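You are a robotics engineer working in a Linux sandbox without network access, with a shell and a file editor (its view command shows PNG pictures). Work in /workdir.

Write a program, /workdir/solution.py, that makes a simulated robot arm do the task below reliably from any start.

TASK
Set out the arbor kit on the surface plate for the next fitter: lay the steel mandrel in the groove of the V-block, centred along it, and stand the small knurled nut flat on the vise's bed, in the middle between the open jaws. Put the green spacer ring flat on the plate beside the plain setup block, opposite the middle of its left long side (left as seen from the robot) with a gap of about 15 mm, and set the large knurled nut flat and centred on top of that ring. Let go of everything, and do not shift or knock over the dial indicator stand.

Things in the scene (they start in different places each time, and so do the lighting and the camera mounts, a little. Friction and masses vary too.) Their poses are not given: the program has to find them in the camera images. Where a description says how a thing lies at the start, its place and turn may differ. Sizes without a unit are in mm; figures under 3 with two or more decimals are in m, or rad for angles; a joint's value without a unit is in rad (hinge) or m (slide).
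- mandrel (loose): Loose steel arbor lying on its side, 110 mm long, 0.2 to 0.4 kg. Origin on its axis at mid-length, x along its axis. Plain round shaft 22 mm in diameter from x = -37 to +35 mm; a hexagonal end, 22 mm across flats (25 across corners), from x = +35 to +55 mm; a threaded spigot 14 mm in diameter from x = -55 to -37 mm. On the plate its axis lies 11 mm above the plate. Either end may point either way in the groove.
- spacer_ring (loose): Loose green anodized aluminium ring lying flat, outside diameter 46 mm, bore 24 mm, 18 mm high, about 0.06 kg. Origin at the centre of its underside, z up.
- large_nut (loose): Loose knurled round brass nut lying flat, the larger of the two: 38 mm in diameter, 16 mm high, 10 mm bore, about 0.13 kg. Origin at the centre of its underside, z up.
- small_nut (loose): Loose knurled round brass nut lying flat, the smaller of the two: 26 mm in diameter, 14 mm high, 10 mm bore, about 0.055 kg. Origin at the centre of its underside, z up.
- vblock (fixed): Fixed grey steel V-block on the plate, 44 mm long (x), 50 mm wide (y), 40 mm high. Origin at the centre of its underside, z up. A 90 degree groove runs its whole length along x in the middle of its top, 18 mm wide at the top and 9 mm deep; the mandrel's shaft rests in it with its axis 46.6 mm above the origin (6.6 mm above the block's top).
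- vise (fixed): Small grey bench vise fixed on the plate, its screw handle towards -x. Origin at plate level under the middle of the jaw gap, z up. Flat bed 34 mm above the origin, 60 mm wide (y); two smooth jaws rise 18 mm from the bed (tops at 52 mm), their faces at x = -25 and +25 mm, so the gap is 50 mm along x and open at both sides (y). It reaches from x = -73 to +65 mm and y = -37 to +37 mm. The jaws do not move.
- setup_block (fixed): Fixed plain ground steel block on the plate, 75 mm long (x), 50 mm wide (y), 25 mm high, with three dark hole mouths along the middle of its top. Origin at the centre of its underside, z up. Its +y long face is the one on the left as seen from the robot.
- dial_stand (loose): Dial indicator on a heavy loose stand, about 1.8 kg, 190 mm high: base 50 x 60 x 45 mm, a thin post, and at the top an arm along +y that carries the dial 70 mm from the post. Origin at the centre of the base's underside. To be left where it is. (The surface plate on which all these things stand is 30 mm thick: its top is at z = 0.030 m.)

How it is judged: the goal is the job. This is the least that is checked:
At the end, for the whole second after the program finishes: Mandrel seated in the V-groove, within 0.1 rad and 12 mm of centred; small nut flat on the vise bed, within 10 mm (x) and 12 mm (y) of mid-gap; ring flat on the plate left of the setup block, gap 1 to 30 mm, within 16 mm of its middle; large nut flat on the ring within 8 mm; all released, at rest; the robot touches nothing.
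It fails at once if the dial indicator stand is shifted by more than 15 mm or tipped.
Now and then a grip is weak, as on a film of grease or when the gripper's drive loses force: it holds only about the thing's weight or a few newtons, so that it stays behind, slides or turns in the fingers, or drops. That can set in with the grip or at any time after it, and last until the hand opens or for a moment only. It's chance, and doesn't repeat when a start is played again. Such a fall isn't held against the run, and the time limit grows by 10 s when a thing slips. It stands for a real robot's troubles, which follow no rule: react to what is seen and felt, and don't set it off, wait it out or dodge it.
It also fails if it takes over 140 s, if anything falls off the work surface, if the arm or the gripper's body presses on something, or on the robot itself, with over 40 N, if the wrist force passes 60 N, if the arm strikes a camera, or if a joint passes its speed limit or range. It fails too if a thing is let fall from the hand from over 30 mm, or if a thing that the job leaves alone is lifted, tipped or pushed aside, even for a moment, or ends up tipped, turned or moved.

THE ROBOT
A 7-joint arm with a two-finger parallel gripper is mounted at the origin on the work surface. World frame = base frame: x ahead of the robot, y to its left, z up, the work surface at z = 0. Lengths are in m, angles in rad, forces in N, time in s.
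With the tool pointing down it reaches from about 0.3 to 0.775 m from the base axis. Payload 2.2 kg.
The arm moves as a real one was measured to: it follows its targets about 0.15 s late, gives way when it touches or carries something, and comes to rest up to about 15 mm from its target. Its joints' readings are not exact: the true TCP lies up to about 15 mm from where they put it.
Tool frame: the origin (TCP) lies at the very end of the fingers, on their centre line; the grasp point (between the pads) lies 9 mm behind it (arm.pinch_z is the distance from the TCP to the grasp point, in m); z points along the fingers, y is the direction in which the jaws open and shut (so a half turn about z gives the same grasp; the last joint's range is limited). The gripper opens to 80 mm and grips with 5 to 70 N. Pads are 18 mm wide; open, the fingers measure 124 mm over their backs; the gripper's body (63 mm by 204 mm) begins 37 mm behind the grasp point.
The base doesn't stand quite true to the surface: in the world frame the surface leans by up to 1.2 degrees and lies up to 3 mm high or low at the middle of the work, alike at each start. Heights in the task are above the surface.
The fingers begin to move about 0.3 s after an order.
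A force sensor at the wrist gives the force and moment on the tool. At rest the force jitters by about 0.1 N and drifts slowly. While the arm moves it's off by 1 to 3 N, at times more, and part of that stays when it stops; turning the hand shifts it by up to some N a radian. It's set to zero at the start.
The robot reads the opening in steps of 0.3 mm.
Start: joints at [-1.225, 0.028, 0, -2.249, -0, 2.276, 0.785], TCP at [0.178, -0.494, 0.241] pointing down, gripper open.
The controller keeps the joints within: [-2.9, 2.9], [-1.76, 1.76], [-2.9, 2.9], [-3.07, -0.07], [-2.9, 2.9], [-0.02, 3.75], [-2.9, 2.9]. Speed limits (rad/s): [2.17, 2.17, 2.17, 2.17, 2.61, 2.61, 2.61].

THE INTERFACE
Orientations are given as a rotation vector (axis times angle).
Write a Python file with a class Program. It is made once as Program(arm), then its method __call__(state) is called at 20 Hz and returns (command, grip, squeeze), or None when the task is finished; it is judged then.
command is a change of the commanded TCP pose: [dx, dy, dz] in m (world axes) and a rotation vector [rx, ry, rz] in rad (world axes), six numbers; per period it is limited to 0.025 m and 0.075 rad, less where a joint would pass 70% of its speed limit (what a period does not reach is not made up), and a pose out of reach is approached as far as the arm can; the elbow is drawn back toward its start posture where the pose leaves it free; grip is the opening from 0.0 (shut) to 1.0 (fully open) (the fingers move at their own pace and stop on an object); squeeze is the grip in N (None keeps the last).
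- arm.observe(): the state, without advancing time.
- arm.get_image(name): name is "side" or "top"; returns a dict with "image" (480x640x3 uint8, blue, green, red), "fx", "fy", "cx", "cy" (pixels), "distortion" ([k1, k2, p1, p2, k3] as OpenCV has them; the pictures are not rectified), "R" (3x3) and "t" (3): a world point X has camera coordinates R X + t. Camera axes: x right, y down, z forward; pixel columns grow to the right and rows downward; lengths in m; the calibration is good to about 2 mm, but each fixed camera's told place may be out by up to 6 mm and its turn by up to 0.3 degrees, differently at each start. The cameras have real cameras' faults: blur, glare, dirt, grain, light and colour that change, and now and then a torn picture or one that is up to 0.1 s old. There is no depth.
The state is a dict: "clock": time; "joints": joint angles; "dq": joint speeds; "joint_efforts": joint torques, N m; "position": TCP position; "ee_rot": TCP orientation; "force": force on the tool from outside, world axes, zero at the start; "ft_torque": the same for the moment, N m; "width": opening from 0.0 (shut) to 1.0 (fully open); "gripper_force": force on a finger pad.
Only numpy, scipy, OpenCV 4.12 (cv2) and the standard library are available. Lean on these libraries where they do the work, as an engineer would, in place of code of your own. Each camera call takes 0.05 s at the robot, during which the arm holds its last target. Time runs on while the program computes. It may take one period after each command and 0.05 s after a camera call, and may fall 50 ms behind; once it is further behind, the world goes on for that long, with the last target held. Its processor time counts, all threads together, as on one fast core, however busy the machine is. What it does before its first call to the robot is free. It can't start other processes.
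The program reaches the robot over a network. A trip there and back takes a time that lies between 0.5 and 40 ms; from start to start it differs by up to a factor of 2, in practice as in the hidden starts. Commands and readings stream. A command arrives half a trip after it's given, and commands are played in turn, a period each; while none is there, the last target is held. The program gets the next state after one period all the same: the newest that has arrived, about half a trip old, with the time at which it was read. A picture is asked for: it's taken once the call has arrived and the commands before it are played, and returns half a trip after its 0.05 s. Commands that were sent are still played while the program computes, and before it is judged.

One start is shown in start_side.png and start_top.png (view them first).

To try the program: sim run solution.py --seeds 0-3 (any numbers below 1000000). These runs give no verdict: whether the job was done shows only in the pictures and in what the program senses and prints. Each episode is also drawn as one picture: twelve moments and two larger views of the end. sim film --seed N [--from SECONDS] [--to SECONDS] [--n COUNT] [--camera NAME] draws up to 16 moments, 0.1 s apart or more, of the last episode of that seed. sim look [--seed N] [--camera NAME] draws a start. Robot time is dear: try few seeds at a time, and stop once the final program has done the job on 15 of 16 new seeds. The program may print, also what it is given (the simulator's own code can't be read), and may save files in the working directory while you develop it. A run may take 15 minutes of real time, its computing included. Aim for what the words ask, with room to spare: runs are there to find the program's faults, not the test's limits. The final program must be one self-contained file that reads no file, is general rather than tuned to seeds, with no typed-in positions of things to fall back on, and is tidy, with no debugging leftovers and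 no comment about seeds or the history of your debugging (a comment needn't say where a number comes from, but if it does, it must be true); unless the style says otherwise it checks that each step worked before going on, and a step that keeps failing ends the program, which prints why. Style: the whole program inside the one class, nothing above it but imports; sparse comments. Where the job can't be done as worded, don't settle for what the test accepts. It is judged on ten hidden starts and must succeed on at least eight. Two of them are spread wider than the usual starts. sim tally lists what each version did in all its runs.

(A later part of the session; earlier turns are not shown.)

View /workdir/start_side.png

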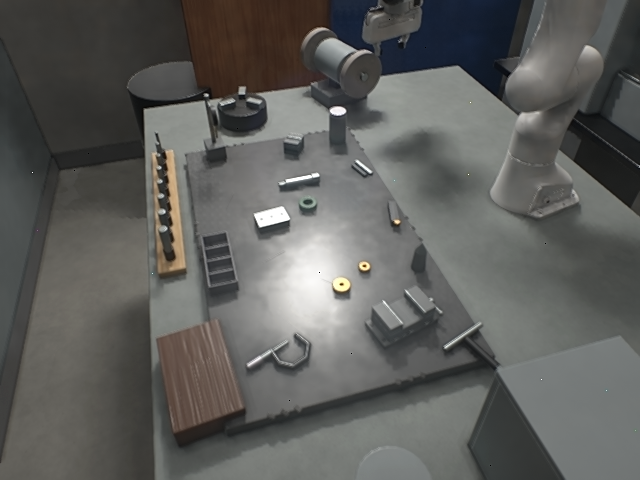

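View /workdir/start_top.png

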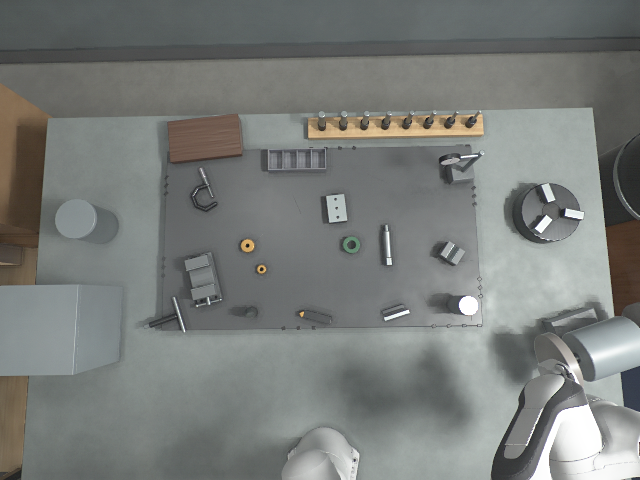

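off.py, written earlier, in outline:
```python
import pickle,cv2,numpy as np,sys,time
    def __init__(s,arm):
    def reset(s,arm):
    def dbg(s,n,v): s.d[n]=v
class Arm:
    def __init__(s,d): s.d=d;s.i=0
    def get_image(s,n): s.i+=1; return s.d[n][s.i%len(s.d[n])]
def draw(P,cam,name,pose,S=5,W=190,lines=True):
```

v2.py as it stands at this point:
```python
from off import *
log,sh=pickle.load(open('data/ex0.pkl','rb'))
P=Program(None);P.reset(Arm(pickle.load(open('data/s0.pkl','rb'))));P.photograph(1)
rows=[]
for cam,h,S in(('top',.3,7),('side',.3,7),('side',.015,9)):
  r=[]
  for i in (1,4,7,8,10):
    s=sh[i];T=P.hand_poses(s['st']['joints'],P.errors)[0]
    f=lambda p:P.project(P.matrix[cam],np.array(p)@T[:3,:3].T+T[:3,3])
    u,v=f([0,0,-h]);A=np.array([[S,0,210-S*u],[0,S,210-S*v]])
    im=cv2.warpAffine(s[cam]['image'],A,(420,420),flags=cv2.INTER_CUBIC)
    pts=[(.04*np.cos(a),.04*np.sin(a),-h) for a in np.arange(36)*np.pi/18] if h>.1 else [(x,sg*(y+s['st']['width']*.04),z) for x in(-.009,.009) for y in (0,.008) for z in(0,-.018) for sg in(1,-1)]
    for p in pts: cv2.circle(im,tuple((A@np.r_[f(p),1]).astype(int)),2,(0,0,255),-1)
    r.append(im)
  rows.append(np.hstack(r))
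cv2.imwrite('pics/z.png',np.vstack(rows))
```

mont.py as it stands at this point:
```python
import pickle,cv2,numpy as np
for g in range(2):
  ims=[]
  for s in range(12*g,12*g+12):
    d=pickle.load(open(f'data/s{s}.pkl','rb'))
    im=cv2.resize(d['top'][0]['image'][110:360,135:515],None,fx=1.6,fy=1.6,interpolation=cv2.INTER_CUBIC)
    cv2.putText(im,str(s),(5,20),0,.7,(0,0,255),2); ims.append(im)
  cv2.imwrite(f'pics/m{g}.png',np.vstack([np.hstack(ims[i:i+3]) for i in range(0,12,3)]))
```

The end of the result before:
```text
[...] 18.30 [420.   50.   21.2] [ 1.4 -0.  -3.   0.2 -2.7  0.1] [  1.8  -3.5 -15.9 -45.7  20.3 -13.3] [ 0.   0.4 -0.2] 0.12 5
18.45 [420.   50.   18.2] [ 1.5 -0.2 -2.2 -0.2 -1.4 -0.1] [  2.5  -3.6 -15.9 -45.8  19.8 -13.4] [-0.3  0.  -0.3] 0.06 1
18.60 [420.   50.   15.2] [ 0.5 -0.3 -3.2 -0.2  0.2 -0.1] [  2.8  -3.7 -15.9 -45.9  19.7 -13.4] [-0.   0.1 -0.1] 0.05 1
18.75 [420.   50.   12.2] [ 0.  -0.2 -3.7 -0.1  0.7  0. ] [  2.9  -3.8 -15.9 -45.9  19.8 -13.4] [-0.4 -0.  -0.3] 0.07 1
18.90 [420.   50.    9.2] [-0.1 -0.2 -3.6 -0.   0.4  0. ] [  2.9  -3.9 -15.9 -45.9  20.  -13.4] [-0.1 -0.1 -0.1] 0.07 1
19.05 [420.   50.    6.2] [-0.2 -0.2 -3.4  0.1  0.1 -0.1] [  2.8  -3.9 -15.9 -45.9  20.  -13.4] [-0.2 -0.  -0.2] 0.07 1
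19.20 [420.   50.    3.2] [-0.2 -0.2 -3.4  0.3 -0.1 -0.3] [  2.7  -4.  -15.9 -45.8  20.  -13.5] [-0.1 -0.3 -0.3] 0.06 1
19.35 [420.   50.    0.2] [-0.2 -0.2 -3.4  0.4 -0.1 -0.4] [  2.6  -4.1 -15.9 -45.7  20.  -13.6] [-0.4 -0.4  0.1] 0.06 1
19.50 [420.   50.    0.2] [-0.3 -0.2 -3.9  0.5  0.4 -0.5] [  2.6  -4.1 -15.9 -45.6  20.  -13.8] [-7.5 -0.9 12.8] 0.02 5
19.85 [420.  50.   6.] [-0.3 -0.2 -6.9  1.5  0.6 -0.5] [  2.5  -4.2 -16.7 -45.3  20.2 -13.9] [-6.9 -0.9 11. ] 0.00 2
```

```bash
cd /workdir; cat > idn.py <<'E'
import pickle,numpy as np
from scipy.spatial.transform import Rotation as Ro
np.set_printoptions(precision=4,suppress=True,linewidth=200)
log,sh=pickle.load(open('data/ex0.pkl','rb'))
def jac(q):
    T=np.eye(4);Z=[];O=[]
    for a,d,al,t in zip([0,0,0,.0825,-.0825,0,.088],[.333,0,.316,0,.384,0,0],np.array([0,-1,1,1,-1,1,1])*np.pi/2,q):
        c,s,ca,sa=np.cos(t),np.sin(t),np.cos(al),np.sin(al)
        T=T@np.array([[c,-s,0,a],[s*ca,c*ca,-sa,-sa*d],[s*sa,c*sa,ca,ca*d],[0,0,0,1]]);Z.append(T[:3,2]);O.append(T[:3,3])
    p=T[:3,3]+.2192*T[:3,2];Z=np.array(Z);return np.r_[np.cross(Z,p-np.array(O)).T,Z.T]
W=np.array([1,1,1,.25,.25,.25])[:,None]
for D in (1,2,3):
 for eps in(.005,.02):
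  A=[];b=[]
  for i in range(5,len(log)-2):
    l=log[i]
    if l['force'][2]>3 or log[i+1]['clock']-log[i-4]['clock']>.27: continue
    c=log[i-D];e=np.r_[c['cp']-l['position'],(Ro.from_rotvec(c['cr'])*Ro.from_rotvec(l['ee_rot']).inv()).as_rotvec()]
    J=jac(l['joints'])*W;dq=l['dq'];dd=(log[i+1]['dq']-log[i-1]['dq'])/.1
    if np.abs(dq).max()<.03: continue
    A.append(np.c_[J*dq,J*np.tanh(dq/eps),J,J*dd]);b.append(e*W[:,0])
  A=np.vstack(A);b=np.concatenate(b);x=np.linalg.lstsq(A,b,rcond=None)[0]
  print(D,eps,(b-A@x).std());print(x.reshape(4,7))
E
python3 idn.py
cat > v2.py <<'E'
from off import *
P=Program(None);rows=[]
for sd in(3,4,5,6):
 log,sh,P.pairs,P.things,P.errors,P.told=pickle.load(open(f'data/h{sd}.pkl','rb'))
 for cam,h,S in(('side',.015,7),('top',.285,4)):
  r=[];M=P.camera_matrix(cam,P.errors)
  for s in [s for s in sh if s['tag']!='up']:
    T=P.hand_poses(s['st']['joints'],P.errors)[0]
    f=lambda p:P.project(M,np.array(p)@T[:3,:3].T+T[:3,3])
    u,v=f([0,0,-h]);A=np.array([[S,0,105-S*u],[0,S,105-S*v]])
    im=cv2.warpAffine(s[cam]['image'],A,(210,230),flags=cv2.INTER_CUBIC)
    cv2.circle(im,tuple((A@np.r_[f([0,0,-.009 if h<.1 else -h]),1]).astype(int)),2,(0,0,255),-1)
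    r.append(im)
  rows.append(np.hstack(r))
 print([ (s['st']['position']*1e3).round(1).tolist() for s in sh if s['tag']=='touch'])
cv2.imwrite('pics/z.png',np.vstack(rows))
E
python3 v2.py
```

View /workdir/pics/z.png

```text
1 0.005 0.00298473382099296
[[ 0.1516  0.1492  0.1554  0.199   0.1915  0.1785  0.1967]
 [ 0.0017  0.0076  0.0004 -0.0006  0.0076  0.0183  0.0216]
 [ 0.0051 -0.0056 -0.005  -0.0024  0.0057 -0.0019 -0.0025]
 [ 0.0131  0.016   0.0115  0.0196  0.0066  0.0189  0.0139]]
1 0.02 0.002973332440082474
[[ 0.151   0.1469  0.1535  0.2018  0.198   0.1744  0.1889]
 [ 0.0011  0.0087  0.0005 -0.0011  0.0085  0.0206  0.0267]
 [ 0.0041 -0.006  -0.0036 -0.0024  0.0061 -0.0022 -0.0028]
 [ 0.013   0.0159  0.0115  0.0197  0.0064  0.0188  0.0139]]
2 0.005 0.002491353945221429
[[ 0.1066  0.1164  0.109   0.1622  0.1522  0.1443  0.1491]
 [ 0.0008  0.0061  0.0003 -0.0005  0.0073  0.0178  0.0215]
 [ 0.005  -0.0045 -0.0045 -0.001   0.0053 -0.0033 -0.0022]
 [ 0.0077  0.0111  0.0071  0.0131  0.0026  0.0131  0.0065]]
2 0.02 0.0024783238494919127
[[ 0.1064  0.1145  0.1074  0.1643  0.1587  0.1403  0.1417]
 [ 0.0002  0.0071  0.0004 -0.001   0.0081  0.0201  0.0263]
 [ 0.0042 -0.0049 -0.0033 -0.0011  0.0057 -0.0035 -0.0026]
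 [ 0.0075  0.011   0.0071  0.0131  0.0024  0.013   0.0065]]
3 0.005 0.002258022794841802
[[ 0.0595  0.0779  0.0617  0.121   0.1118  0.1052  0.1001]
 [ 0.0003  0.0052  0.0002 -0.0003  0.007   0.0174  0.0214]
 [ 0.0053 -0.0038 -0.0044 -0.0001  0.0052 -0.0042 -0.0021]
 [ 0.0038  0.007   0.0043  0.0076 -0.0004  0.0079  0.0007]]
3 0.02 0.0022405556113719747
[[ 0.0594  0.0762  0.0603  0.1223  0.1188  0.1009  0.0929]
 [-0.0003  0.0061  0.0003 -0.0007  0.0076  0.0198  0.0261]
 [ 0.0046 -0.004  -0.0034 -0.0001  0.0057 -0.0045 -0.0025]
 [ 0.0037  0.0068  0.0043  0.0076 -0.0005  0.0078  0.0007]]
[[470.5, -249.6, 42.5], [651.3, -140.1, 42.0], [420.3, 50.3, 35.1], [651.4, 150.8, 36.2], [479.9, 281.2, 32.2]]
[[470.4, -199.8, 41.1], [651.0, -130.4, 41.8], [449.9, 21.0, 36.0], [641.4, 140.1, 36.2], [459.8, 270.6, 32.1]]
[[471.0, -250.1, 43.0], [651.3, -129.9, 42.3], [450.7, 1.0, 36.8], [650.6, 149.9, 36.7], [510.9, 330.6, 32.3]]
[[509.9, -169.7, 40.7], [620.6, -139.7, 41.5], [499.9, 30.3, 36.3], [641.0, 130.4, 36.2], [469.2, 251.3, 32.3]]
```

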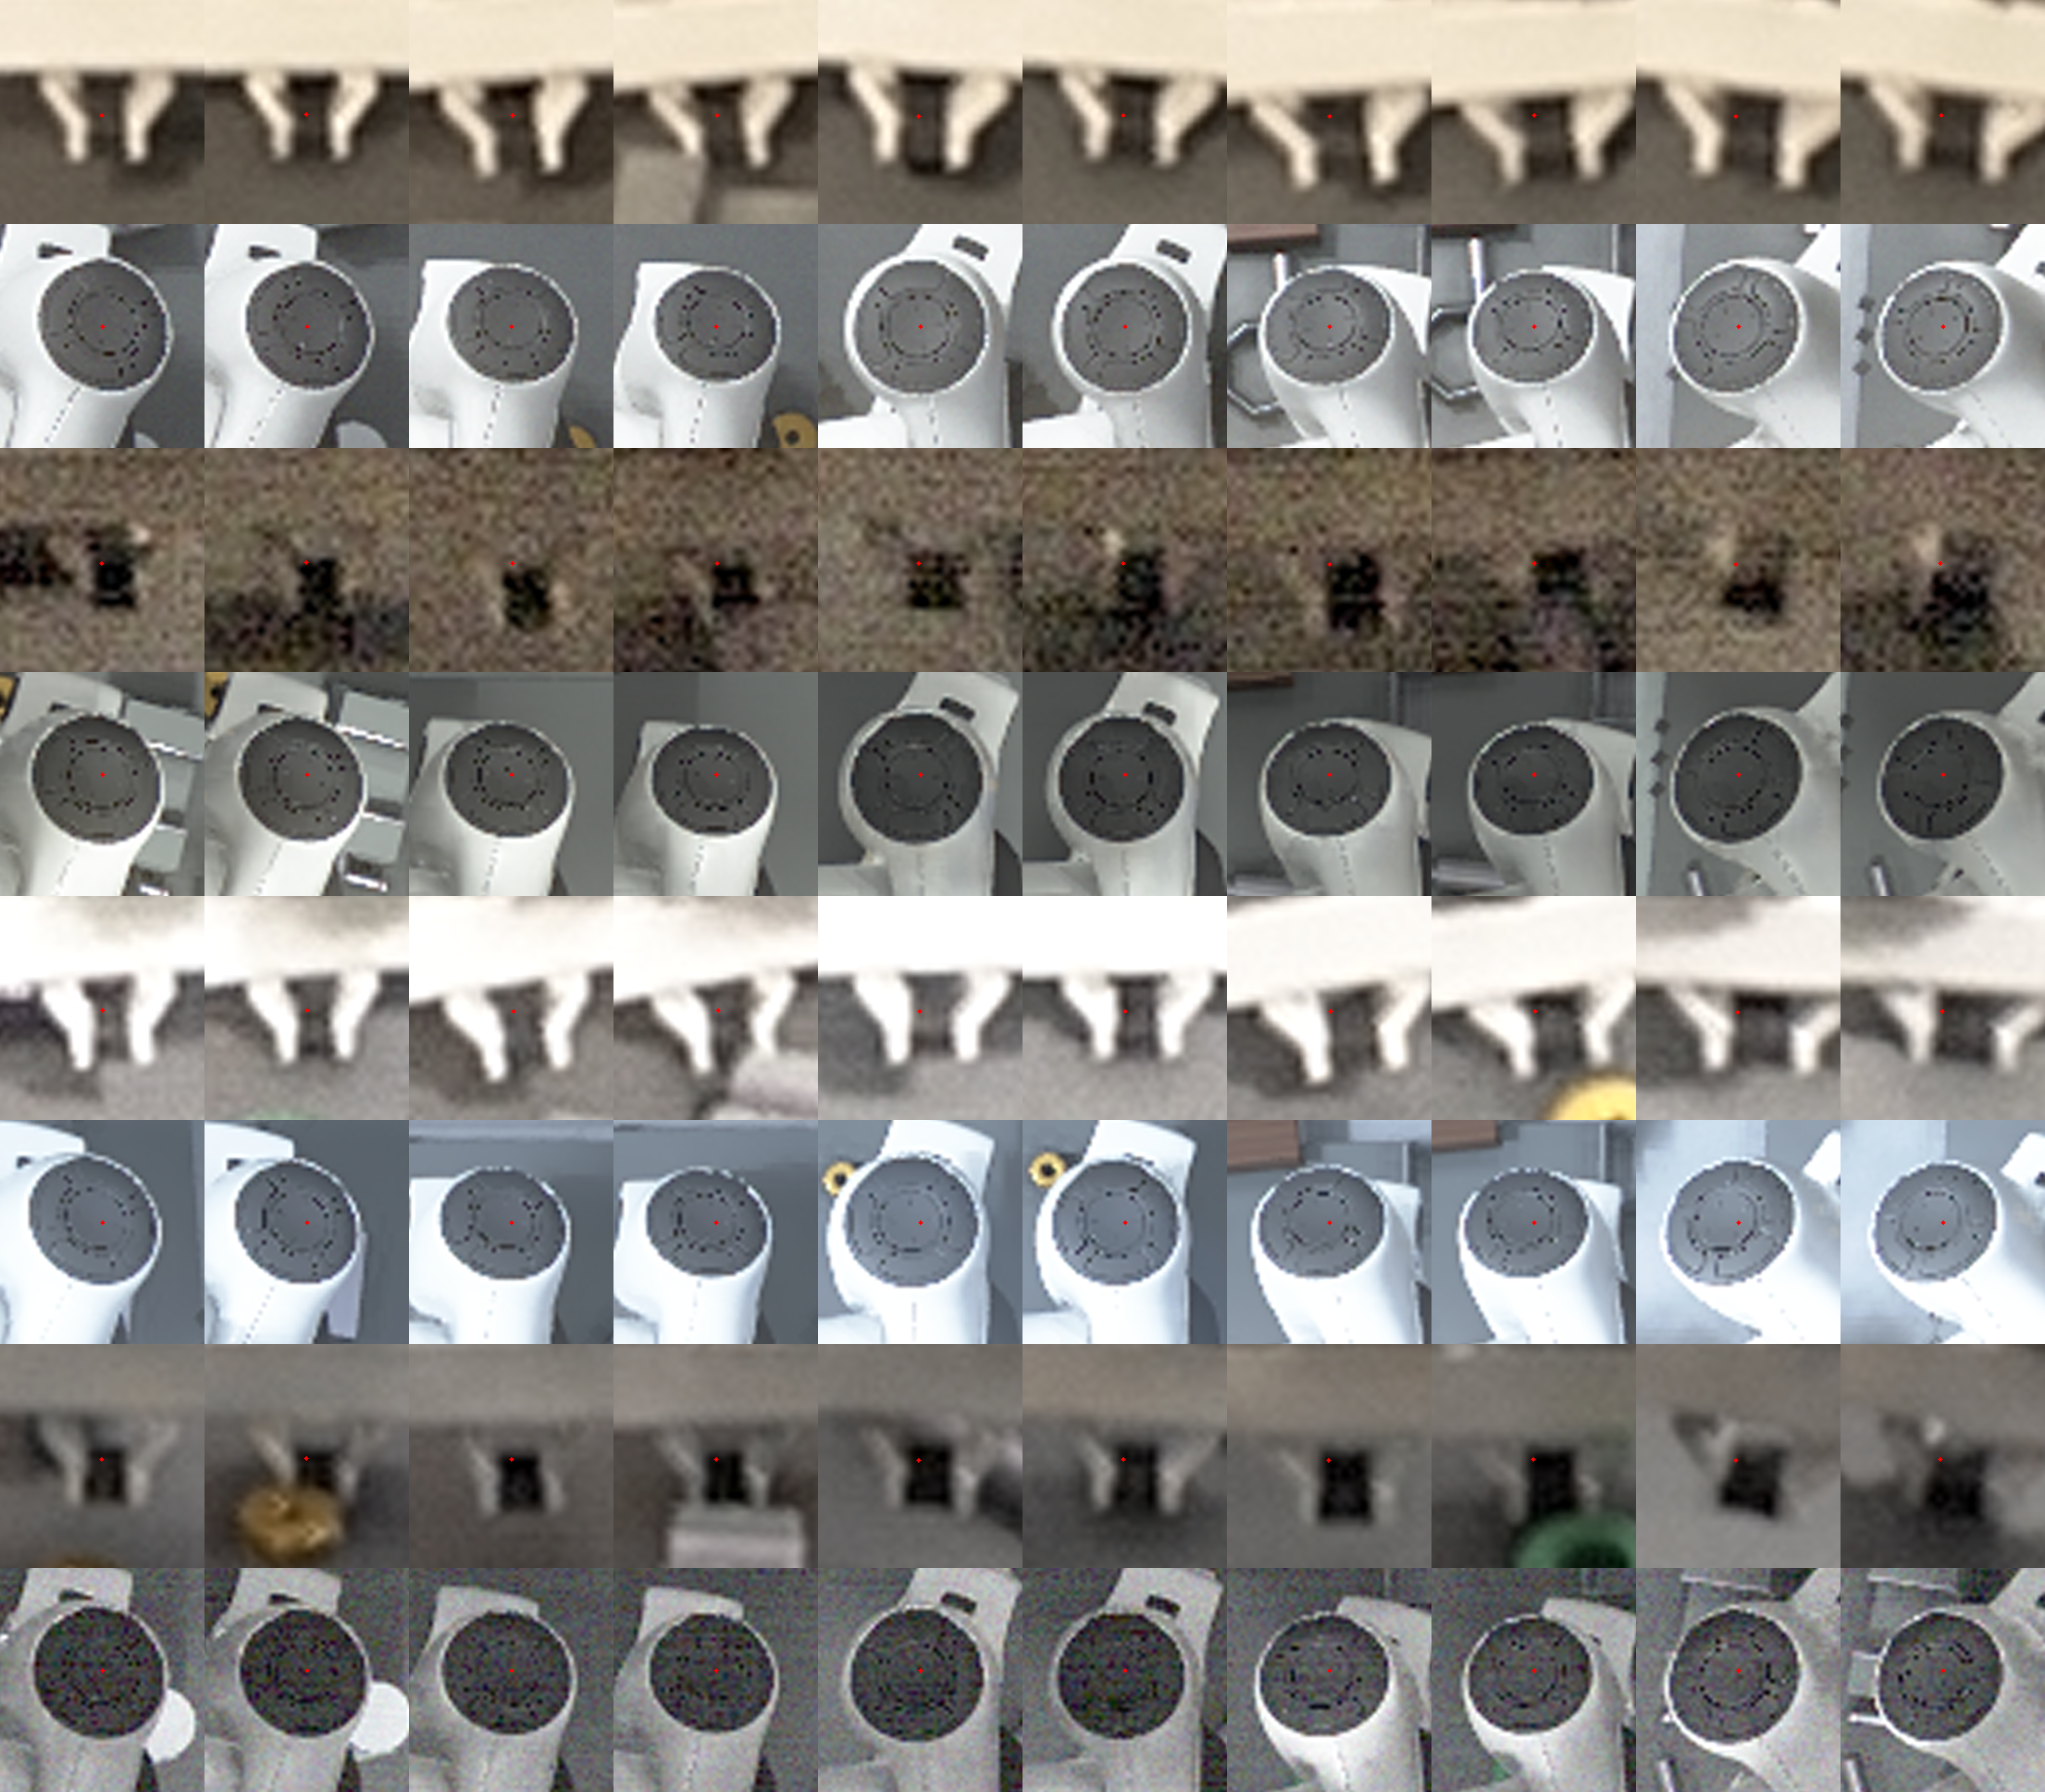

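```bash
cd /workdir; cat > p_hand.py <<'E'
    # ---------------------------------------------------------------- the hand in the pictures

    @staticmethod
    def summit(score):
        """The best place in a map of scores, to a fraction of a pixel from the map's middle."""
        fine = cv2.resize(score, None, fx=8, fy=8, interpolation=cv2.INTER_CUBIC)
        _, value, _, place = cv2.minMaxLoc(fine)
        return value, (np.array(place) + 0.5) / 8 - np.array(score.shape[::-1]) / 2

    def cap_rim(self, joints):
        """The rim of the dark cap on top of the wrist, in the tool frame."""
        angle = np.arange(48) * np.pi / 24
        a, b, x0, z0, z1, z2 = self.CAP
        rim = np.c_[x0 + a * np.cos(angle), b * np.sin(angle),
                    z0 + z1 * np.cos(angle) + z2 * np.cos(2 * angle)]
        return rim @ self.turn(joints[6] - np.pi / 4)

    def find_cap(self, joints, reach):
        hand, rim = self.hand_poses(joints, self.errors)[0], self.cap_rim(joints)
        pixels = self.project(self.matrix["top"], rim @ hand[:3, :3].T + hand[:3, 3])
        outward = pixels - pixels.mean(0)
        outward /= np.linalg.norm(outward, axis=1)[:, None]
        shifts = np.mgrid[-reach:reach + 1, -reach:reach + 1].T.reshape(-1, 1, 2)
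        inner, outer = (cv2.remap(self.images["top"][..., 0], np.float32(pixels + shifts + k * outward),
                                  None, cv2.INTER_CUBIC) for k in (-0.8, 0.8))
        score = np.tanh((outer - inner) / 80).mean(1).reshape(2 * reach + 1, -1)
        value, shift = self.summit(score)
        centre = rim.mean(0)
        return value, centre, shift + self.project(self.matrix["top"], hand[:3, :3] @ centre + hand[:3, 3])

    def find_pads(self, joints, reach):
        """Matches a drawing of the shut fingers, black pads between white tips under the body."""
        hand, matrix = self.hand_poses(joints, self.errors)[0], self.matrix["side"]
        centre = self.project(matrix, hand[:3, 3])
        scale = np.linalg.norm(self.project(matrix, hand[:3, 3] + 0.001 * hand[:3, 1]) - centre)
        size = np.int32(np.array([60, 50]) * scale)
        corner = np.int32(centre - np.array([30, 33]) * scale)
        facing = np.sign((self.eye(matrix) - hand[:3, 3]) @ hand[:3, 0])
        drawing = np.zeros((*8 * size[::-1], 3), np.uint8)
        for channel, half, profile in self.FINGERS:
            for side in (-1, 1):
                points = np.array([(x, side * y, -z) for x in (-half, half) for y, z in profile]) / 1000
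                pixels = self.project(matrix, points @ hand[:3, :3].T + hand[:3, 3])
                cv2.fillConvexPoly(drawing, cv2.convexHull(np.int32(8 * (pixels - corner + 0.5))),
                                   np.eye(3)[channel] * 255)
        drawing = cv2.GaussianBlur(cv2.resize(drawing, size, interpolation=cv2.INTER_AREA) / 255, (0, 0), 0.7)
        rows, cols = np.indices(size[::-1]).reshape(2, -1)
        basis = np.linalg.qr(np.c_[np.ones(len(rows)), rows, cols, drawing.reshape(-1, 3)[:, ::-1]])[0]
        patch = cv2.getRectSubPix(np.log(self.images["side"][..., 0] + 30), size + 2 * reach,
                                  corner + (size - 1) / 2)
        windows = np.lib.stride_tricks.sliding_window_view(patch, size[::-1]).reshape(-1, len(rows))
        power = (windows.astype(float) @ basis) ** 2
        rest = (windows.astype(float) ** 2).sum(1) - power.sum(1)
        pad, tip = windows @ drawing[..., 0].ravel() / drawing[..., 0].sum(), windows @ drawing[..., 1].ravel() / drawing[..., 1].sum()
        score = power[:, 3:].sum(1) * (tip > pad)
        score = score.reshape(2 * reach + 1, -1).astype(np.float32)
        value, shift = self.summit(score)
        self.dbgdraw=drawing,corner
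        i=score.argmax()
        return power[i, 4:].sum()/(power[i, 4:].sum()+rest[i]), np.zeros(3), centre + shift

E
cat > hand.py <<'E'
import off
from off import *
from scipy.optimize import minimize
exec('class H(Program):\n'+open('p_hand.py').read())
H.CAP=[.035,.0345,0,-.285,.006,0]
def fingers(p,t,xf,zb,xb,yo,yi,zk): return [(0,8.8,[(0,0),(p,0),(p,18),(0,18)]),(1,8.8,[(p,0),(t,0),(t+1,zk),(p,zk)]),(1,xf,[(p,zk),(t+1,zk),(yo,40),(yi,40)]),(2,xb,[(0,zb),(60,zb),(60,110),(0,110)])]
H.FINGERS=fingers(7.5,13,10,46,20,26,16,16)
P=H(None);D={sd:pickle.load(open(f'data/h{sd}.pkl','rb')) for sd in(3,4,5,6)}
T=np.array([[0.2, 0.5, 0.3], [-0.5, 0.15, 0.35], [-0.25, 0.6, -0.35]])
for d in D.values():
  for s in d[1]:
    s['im']={'top':cv2.transform(s['top']['image'].astype(np.float32),T),'side':cv2.transform((s['side']['image'].astype(np.float32)+s['side2']['image'])/2,T)};s['q']=(s['st']['joints']+s['st2']['joints'])/2
def each(tags=('hover','touch')):
  for sd,d in D.items():
    log,sh,P.pairs,P.things,P.errors,P.told=d;P.matrix={c:P.camera_matrix(c,P.errors) for c in P.CAMERAS}
    for s in sh:
      if s['tag'] in tags: P.images=s['im'];yield sd,s
if __name__=='__main__':
  np.set_printoptions(precision=2,suppress=True,linewidth=200)
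  def f(x):
    P.CAP=np.r_[x[:2],0,-285,x[2:]]/1000;return -np.mean([P.find_cap(s['q'],6)[0] for _,s in each()])
  r=minimize(f,[35,34.5,6,1],method='Nelder-Mead',options=dict(xatol=.05,maxfev=200));print(r.x,r.fun);f(r.x)
  def g(x):
    P.FINGERS=fingers(*x);return -np.mean([P.find_pads(s['q'],7)[0] for _,s in each(('hover',))])
  x=[7.5,13,10,46,20,26,16,16];print(g(x))
  def g2(x): return g(np.r_[x[:2],10,46,x[2:]])
  r=minimize(g2,[7.5,13,20,26,16,16],method='Nelder-Mead',options=dict(xatol=.2,maxfev=200));print(r.x,r.fun);g2(r.x)
  ims=[]
  for sd,s in each():
    a=P.find_cap(s['q'],8);b=P.find_pads(s['q'],8);h=P.hand_poses(s['q'],P.errors)[0]
    sh=b[2]-P.project(P.matrix['side'],h[:3,3])
    print(sd,s['tag'],'%.2f %.2f'%(a[0],b[0]),a[2]-P.project(P.matrix['top'],h[:3,:3]@a[1]+h[:3,3]),sh)
    dr,co=P.dbgdraw;A=np.array([[6,0,-6*(co+sh)[0]+3],[0,6,-6*(co+sh)[1]+3]])
    im=cv2.cvtColor(cv2.normalize(cv2.warpAffine(P.images['side'][...,0],A,(200,180),flags=cv2.INTER_CUBIC),None,0,255,32).astype(np.uint8),8)
    big=cv2.resize(dr,None,fx=6,fy=6)
    for k in range(3): cv2.drawContours(im,cv2.findContours((big[...,k]>.5).astype(np.uint8),1,1)[0],-1,(np.eye(3)[2-k]*255).tolist())
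    ims.append(im)
  cv2.imwrite('pics/z.png',np.vstack([np.hstack(ims[i:i+10]) for i in range(0,40,10)]))
E
export OMP_NUM_THREADS=1 OPENBLAS_NUM_THREADS=1; python3 hand.py
```

View /workdir/pics/z.png

```text
[34.66 33.64 10.11  0.73] -0.9172571331262589
-0.6451820981988077
[ 8.05 14.62 15.62 28.93 16.79 15.45] -0.7373969874189054
3 hover 0.96 0.82 [ 0.19 -0.56] [0.44 1.81]
3 touch 0.93 0.77 [ 0.06 -0.31] [0.56 1.81]
3 hover 0.91 0.77 [ 0.19 -0.19] [0.56 3.31]
3 touch 0.97 0.72 [-0.31 -0.31] [0.69 2.69]
3 hover 0.97 0.79 [-0.31  0.31] [0.81 1.69]
3 touch 0.97 0.81 [-0.31  0.31] [1.19 1.44]
3 hover 0.94 0.76 [-0.69  0.19] [1.69 3.81]
3 touch 0.93 0.73 [-0.44  0.19] [1.94 3.56]
3 hover 0.98 0.84 [-0.56  0.31] [1.94 2.94]
3 touch 0.94 0.82 [-0.44  0.56] [1.81 2.56]
4 hover 0.94 0.60 [-1.56  0.94] [1.56 2.81]
4 touch 0.95 0.55 [-1.44  1.44] [1.81 4.19]
4 hover 0.89 0.69 [-0.69  1.81] [2.44 4.81]
4 touch 0.91 0.46 [-1.19  1.69] [2.56 4.56]
4 hover 0.89 0.65 [-0.81  1.06] [2.19 2.56]
4 touch 0.89 0.56 [-0.94  1.19] [2.31 3.44]
4 hover 0.90 0.69 [-0.06  1.44] [3.56 4.31]
4 touch 0.89 0.32 [-0.19  1.44] [4.06 3.69]
4 hover 0.88 0.46 [-0.44  0.81] [3.44 2.19]
4 touch 0.86 0.49 [-0.31  0.94] [2.44 6.44]
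5 hover 0.95 0.83 [-2.44 -0.81] [1.06 3.19]
5 touch 0.92 0.86 [-3.06  0.06] [1.06 2.69]
5 hover 0.89 0.83 [-1.81  0.69] [1.81 3.81]
5 touch 0.90 0.71 [-2.69  0.19] [1.81 3.19]
5 hover 0.96 0.78 [-2.56 -0.19] [1.81 2.06]
5 touch 0.96 0.82 [-2.44 -0.06] [1.81 1.69]
5 hover 0.87 0.81 [-2.06  0.19] [3.19 3.19]
5 touch 0.84 0.78 [-2.06  0.31] [3.31 3.19]
5 hover 0.87 0.69 [-2.31 -0.19] [3.31 2.06]
5 touch 0.87 0.57 [-2.06 -0.06] [3.44 1.56]
6 hover 0.90 0.73 [-1.06  0.69] [0.94 2.31]
6 touch 0.88 0.44 [-0.94  0.56] [1.31 2.69]
6 hover 0.93 0.78 [-1.31  0.56] [1.31 3.31]
6 touch 0.89 0.55 [-1.19  0.56] [1.31 2.69]
6 hover 0.93 0.65 [-0.81  1.31] [1.56 2.56]
6 touch 0.87 0.76 [-1.06  1.19] [1.81 3.31]
6 hover 0.96 0.82 [-1.56  1.56] [2.44 3.56]
6 touch 0.92 0.71 [-0.94  1.31] [2.56 3.69]
6 hover 0.93 0.73 [-1.19  1.56] [2.94 2.44]
6 touch 0.96 0.74 [-0.94  1.56] [2.31 4.44]
```

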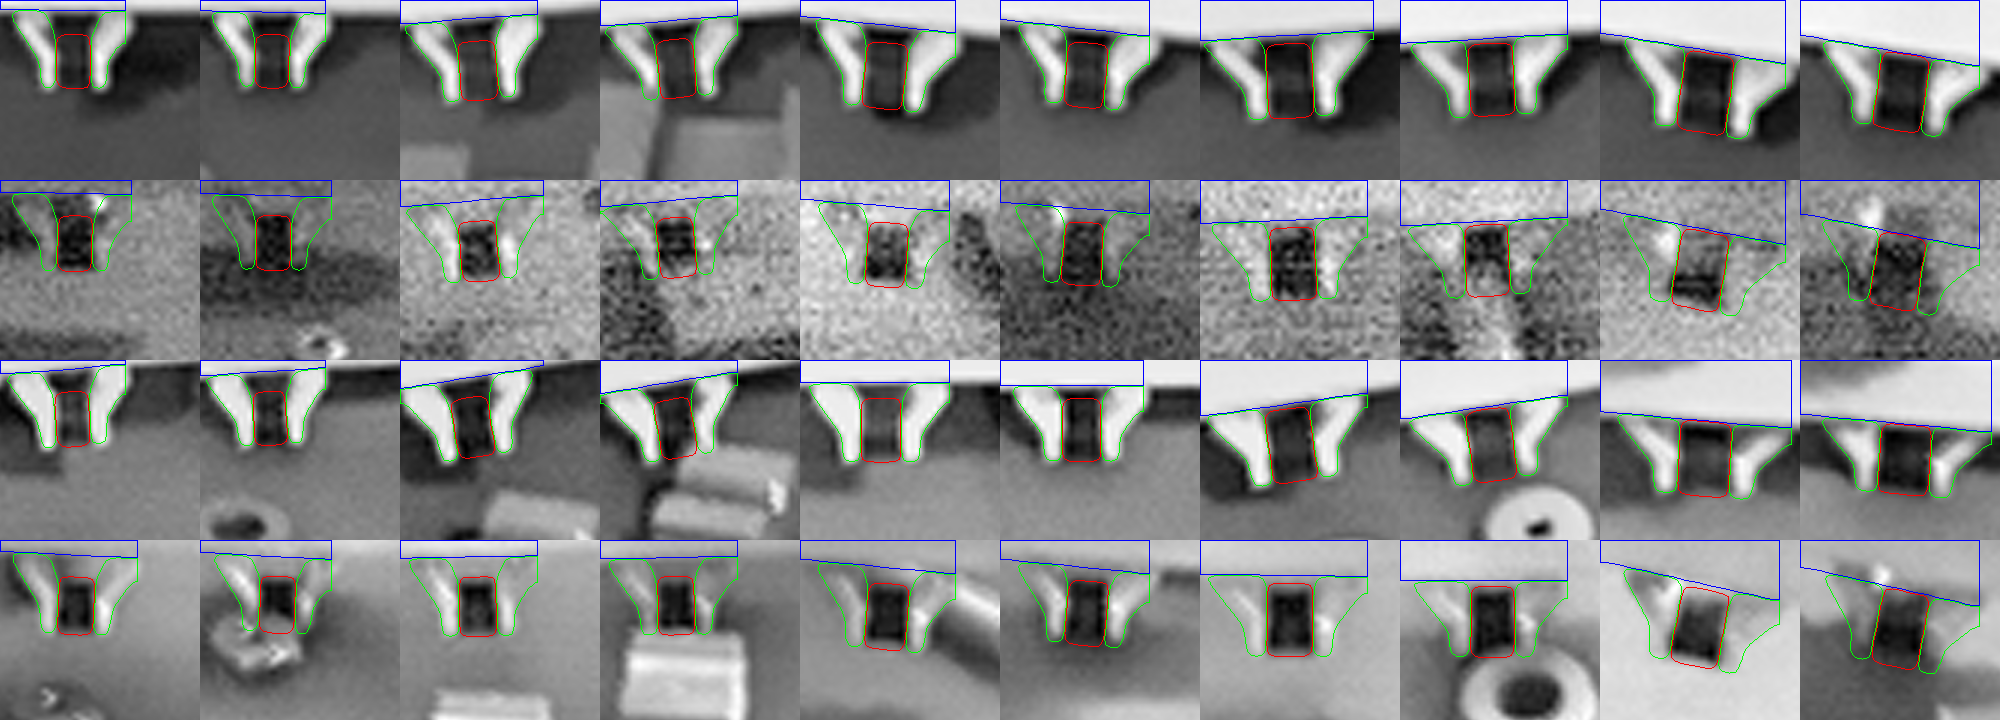

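```bash
cd /workdir; cat > ba.py <<'E'
from hand import *
np.set_printoptions(precision=1,suppress=True,linewidth=200)
P.CAP=np.r_[34.7,33.6,0,-285,10,.7]/1000;P.FINGERS=fingers(8,14.5,10,46,16,29,17,15.5)
S={sd:[] for sd in D}
for sd,s in each(('hover','touch','up')):
    q=s['q'];tau=s['st']['joint_efforts']
    if s['tag']=='touch': S[sd].append((q,None,np.zeros(3),np.zeros(1),.0004,tau,'touch'))
    if s['tag']!='up':
      a=P.find_cap(q,8);S[sd].append((q,'top',a[1],a[2],.25,tau,'cap'))
    if s['tag']=='hover': b=P.find_pads(q,8);S[sd].append((q,'side',b[1],b[2],.35,tau,'pad'))
def run(shared,sag,show=False):
  n=len(D)
  def f(x,det=False):
    out=[];R={}
    for k,sd in enumerate(D):
      _,_,P.pairs,_,_,P.told=D[sd];e=x[22*k:22*k+22]*P.SPREADS;e[:3]=x[:3]*P.SPREADS[:3]
      if shared: e[15:]=x[15:22]*P.SPREADS[15:]
      ex=x[22*n:];P.sightings=[]
      for q,c,p,seen,sp,tau,tag in S[sd]:
        p=p+(P.turn(q[6]-np.pi/4).T@(ex[:3]*[.003,.0003,.005]) if tag=='cap' else 0)
        P.sightings.append((q+sag*tau*ex[3:10]*[0,2e-4,0,3e-4,0,0,0],c,p,seen,sp))
      r=P.residuals(e);out.append(r/(1+(r/2.5)**2)**.25)
      i=2*len(P.pairs);R.setdefault('pair',[]).append(r[:i]*1.3)
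      for s in S[sd]: m=len(s[3]);R.setdefault(s[6],[]).append(r[i:i+m]*s[4]*(1e3 if m==1 else 1));i+=m
      if det: print(sd,e*1e3)
    return R if det else np.concatenate([x]+out)
  r=least_squares(f,np.zeros(22*n+10),method='lm');print('shared',shared,'sag',sag,r.cost,r.x[22*n:]*[3,.3,5,0,.2,0,.3,0,0,0]);R=f(r.x,1)
  print({k:round(np.concatenate(v).std(),2) for k,v in R.items()})
  if show:
    for k in('touch','pad'): print(k,np.array(R[k]).T)
run(0,0);run(1,0,1);run(1,1,1)
E
export OMP_NUM_THREADS=1 OPENBLAS_NUM_THREADS=1; python3 ba.py
```

```text
shared 0 sag 0 118.87534072311178 [ 0.   0.  -4.8  0.   0.   0.   0.   0.   0.   0. ]
3 [-20.1  -1.4   1.9   0.4   1.2   0.9   2.4  -0.1  -2.    2.6   0.5  -1.2  -0.1   2.1  -5.2   1.4  11.    3.7  -0.1   2.7   1.6  -0. ]
4 [-20.1  -1.4   1.9  -1.7  -0.1   4.    0.    2.4   2.3  -3.2  -1.4  -4.3   0.9   0.3   3.1  -2.5   9.8   6.5  -2.6   7.5   3.5   0. ]
5 [-20.1  -1.4   1.9  -1.3   1.5   4.3  -0.5   0.3   1.5  -0.7  -0.9  -4.    0.4   1.9  -3.7   0.3  10.2   3.8  -1.4  -1.9  -3.8  -0. ]
6 [-20.1  -1.4   1.9  -0.2   1.7  -2.    1.    2.3  -1.2  -1.4   0.8   1.9   1.    1.3  -0.7   3.8  10.1   2.5  -1.2   1.2   2.6   0. ]
{'pair': np.float64(2.51), 'cap': np.float64(0.19), 'pad': np.float64(0.3), 'touch': np.float64(0.09)}
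shared 1 sag 0 120.26658824394977 [ 0.1 -0.  -5.9  0.   0.   0.   0.   0.   0.   0. ]
3 [-20.2   0.6   0.8   0.6   1.3   0.5   2.1  -0.3  -2.4   2.7   0.2  -1.   -0.    1.6  -5.4  -0.   12.8   4.9  -1.1   2.8   4.4  -0. ]
4 [-20.2   0.6   0.8  -1.3  -0.1   5.6   1.1   3.1   2.5  -2.8  -1.2  -3.6   0.8  -0.4   3.1  -0.   12.8   4.9  -1.1   2.8   4.4  -0. ]
5 [-20.2   0.6   0.8  -2.2   1.7   4.3  -0.9  -0.7   1.2  -0.7  -0.6  -3.3   0.7   0.9  -2.3  -0.   12.8   4.9  -1.1   2.8   4.4  -0. ]
6 [-20.2   0.6   0.8   0.2   1.9  -3.5  -0.2   2.6  -1.5  -1.4   0.4   1.5   1.5   0.8  -0.9  -0.   12.8   4.9  -1.1   2.8   4.4  -0. ]
{'pair': np.float64(2.56), 'cap': np.float64(0.19), 'pad': np.float64(0.32), 'touch': np.float64(0.23)}
touch [[-0.   0.1 -0.   0.  -0.  -0.   0.1 -0.  -0.  -0.   0.4  0.6  0.3  0.5  0.4 -0.1 -0.1 -0.2 -0.2 -0.2]]
pad [[-0.1  0.1  0.4 -0.1 -0.2  0.2  0.1  0.2 -0.  -0.5  0.2  0.2  0.1 -0.3 -0.4  0.3  0.2  0.3 -0.1 -0.6]
 [ 0.3  0.1  0.1 -0.1 -0.2  0.8 -0.4  0.2 -0.4  0.1 -0.1  0.1  0.3  0.6  0.8  0.7  0.2  0.1  0.  -0. ]]
shared 1 sag 1 116.60333040616956 [ 0.1  0.  -5.   0.  -0.1  0.  -0.   0.   0.   0. ]
3 [-20.4   3.6   2.    0.5   1.3   0.5   2.2  -0.4  -2.3   2.3  -0.   -0.4  -0.    2.   -5.8  -0.4   3.9   5.2  -1.7   1.6   1.9   0. ]
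4 [-20.4   3.6   2.   -1.4  -0.1   5.6   1.2   2.9   2.7  -3.2  -1.4  -3.2   0.7   0.1   2.9  -0.4   3.9   5.2  -1.7   1.6   1.9   0. ]
5 [-20.4   3.6   2.   -2.2   1.8   4.3  -1.   -0.9   1.2  -1.1  -0.7  -3.    0.6   1.4  -2.7  -0.4   3.9   5.2  -1.7   1.6   1.9   0. ]
6 [-20.4   3.6   2.    0.2   1.7  -3.5  -0.1   2.5  -1.3  -1.7   0.2   1.9   1.5   1.3  -1.1  -0.4   3.9   5.2  -1.7   1.6   1.9   0. ]
{'pair': np.float64(2.49), 'cap': np.float64(0.19), 'pad': np.float64(0.32), 'touch': np.float64(0.19)}
touch [[-0.1 -0.   0.   0.  -0.1 -0.  -0.   0.  -0.  -0.   0.4  0.4  0.4  0.4  0.2 -0.1 -0.1  0.  -0.1 -0.2]]
pad [[-0.1  0.2  0.3 -0.  -0.2  0.2  0.1  0.1 -0.  -0.5  0.2  0.3  0.  -0.2 -0.5  0.3  0.3  0.3 -0.1 -0.7]
 [ 0.3  0.1  0.1 -0.1 -0.2  0.7 -0.3  0.1 -0.4  0.1 -0.2  0.2  0.3  0.7  0.9  0.6  0.3  0.   0.  -0.1]]
```

```bash
cd /workdir; sed -i "s/    for k in('touch','pad'): print.*/    for v in R['pair']: print(v.reshape(-1,2).T\/1.3)/; s/^run(0,0).*/run(1,0,1)/" ba.py; export OMP_NUM_THREADS=1 OPENBLAS_NUM_THREADS=1; python3 ba.py; python3 - <<'E'
from off import *
np.set_printoptions(precision=1,suppress=True,linewidth=200)
res=pickle.load(open('res.pkl','rb'));P=Program(None);R={};ims=[]
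for s,r in enumerate(res):
    P.reset(Arm(pickle.load(open(f'data/s{s}.pkl','rb'))));P.errors,P.things,P.pairs,_=r;P.photograph(5)
    for n,t in P.things.items():
        a,b=(P.ground(P.matrix[c],t['pixels'][c],P.models[n]['level']) for c in P.CAMERAS);R.setdefault(n,[]).append((a-b)*1e3)
    if s in(3,4,5,6,19,50,52,16): ims.append(np.hstack([draw(P,c,n,P.pose(n),W=200) for n in P.ROUND for c in P.CAMERAS]))
for n,v in R.items(): print(n,np.median(v,0),np.std(v,0),np.abs(v).max(0))
cv2.imwrite('pics/z.png',np.vstack(ims))
E
```

View /workdir/pics/z.png

```text
shared 1 sag 0 120.26658824394977 [ 0.1 -0.  -5.9  0.   0.   0.   0.   0.   0.   0. ]
3 [-20.2   0.6   0.8   0.6   1.3   0.5   2.1  -0.3  -2.4   2.7   0.2  -1.   -0.    1.6  -5.4  -0.   12.8   4.9  -1.1   2.8   4.4  -0. ]
4 [-20.2   0.6   0.8  -1.3  -0.1   5.6   1.1   3.1   2.5  -2.8  -1.2  -3.6   0.8  -0.4   3.1  -0.   12.8   4.9  -1.1   2.8   4.4  -0. ]
5 [-20.2   0.6   0.8  -2.2   1.7   4.3  -0.9  -0.7   1.2  -0.7  -0.6  -3.3   0.7   0.9  -2.3  -0.   12.8   4.9  -1.1   2.8   4.4  -0. ]
6 [-20.2   0.6   0.8   0.2   1.9  -3.5  -0.2   2.6  -1.5  -1.4   0.4   1.5   1.5   0.8  -0.9  -0.   12.8   4.9  -1.1   2.8   4.4  -0. ]
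{'pair': np.float64(2.56), 'cap': np.float64(0.19), 'pad': np.float64(0.32), 'touch': np.float64(0.23)}
[[ 0.1  0.5 -0.4  1.5 -0.3 -1.1 -0.3]
 [-0.9 -1.1  0.1  0.8  0.7 -2.6  1.9]]
[[ 0.1  0.6  0.1 -0.4 -0.  -1.   0.2]
 [ 1.8 -0.8  0.1 -1.5  0.6 -0.8  1.7]]
[[ 0.4 -3.7 -0.5  1.8  0.1 -0.3 -3.8]
 [-1.6 -7.7 -1.9  5.2 -0.1  0.9 -7.2]]
[[-0.4  0.8  0.8 -1.9  0.7 -0.5 -0.1]
 [ 0.5 -1.5  1.1 -1.6 -1.5 -2.2  0.7]]
ring [0.2 0.2] [0.6 0.9] [2.3 4. ]
large nut [-0.  -0.3] [0.8 1.7] [2.6 8. ]
small nut [ 0.  -0.2] [0.6 0.7] [1.8 2. ]
can [0.2 1.4] [1.2 2.5] [3.6 5.9]
block [0.2 0.4] [0.7 1.4] [2.5 4.2]
stand [0.2 0.8] [1.4 2.7] [ 4.1 10.3]
vise [ 0.  -0.2] [1.1 1.8] [3.1 4.4]
vblock [-0.4  0.4] [1.3 1.8] [2.9 4.3]
mandrel [-0.1  0.1] [1.7 2.6] [4.1 6.7]
centre [-0.2  0.6] [1.7 2.3] [4.8 5.9]
```

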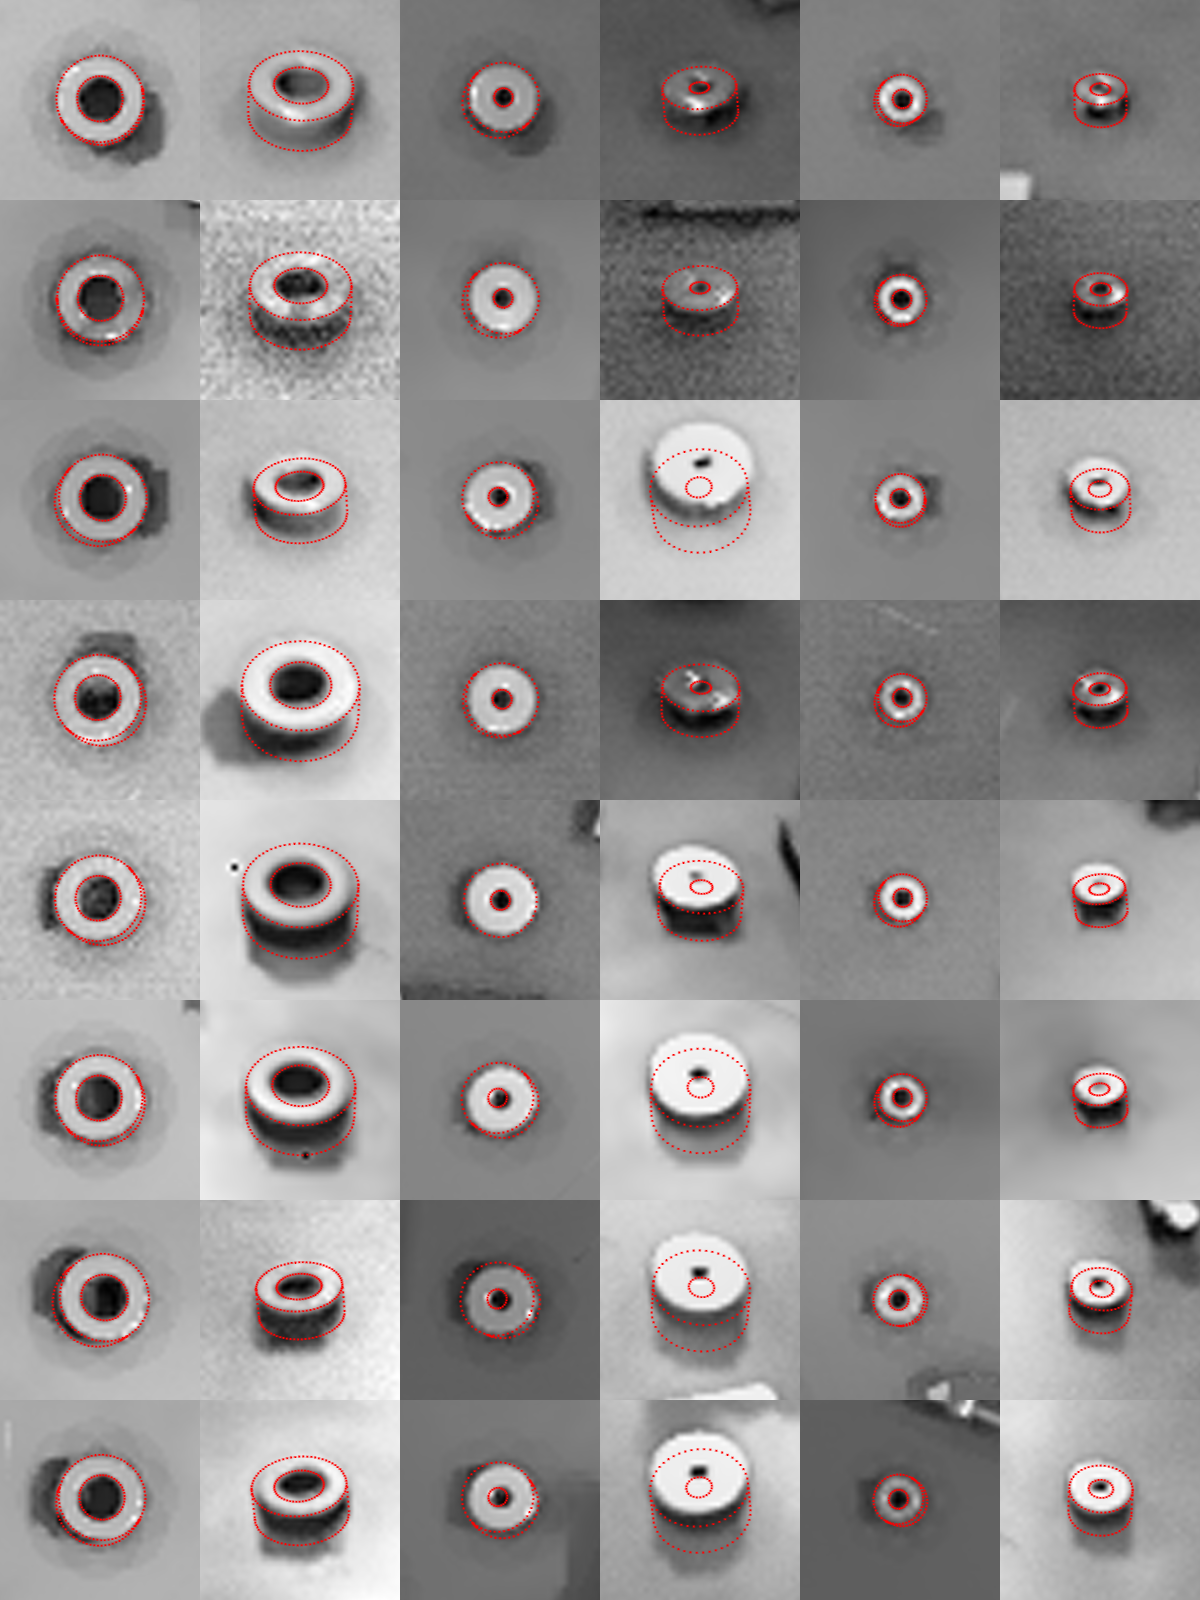

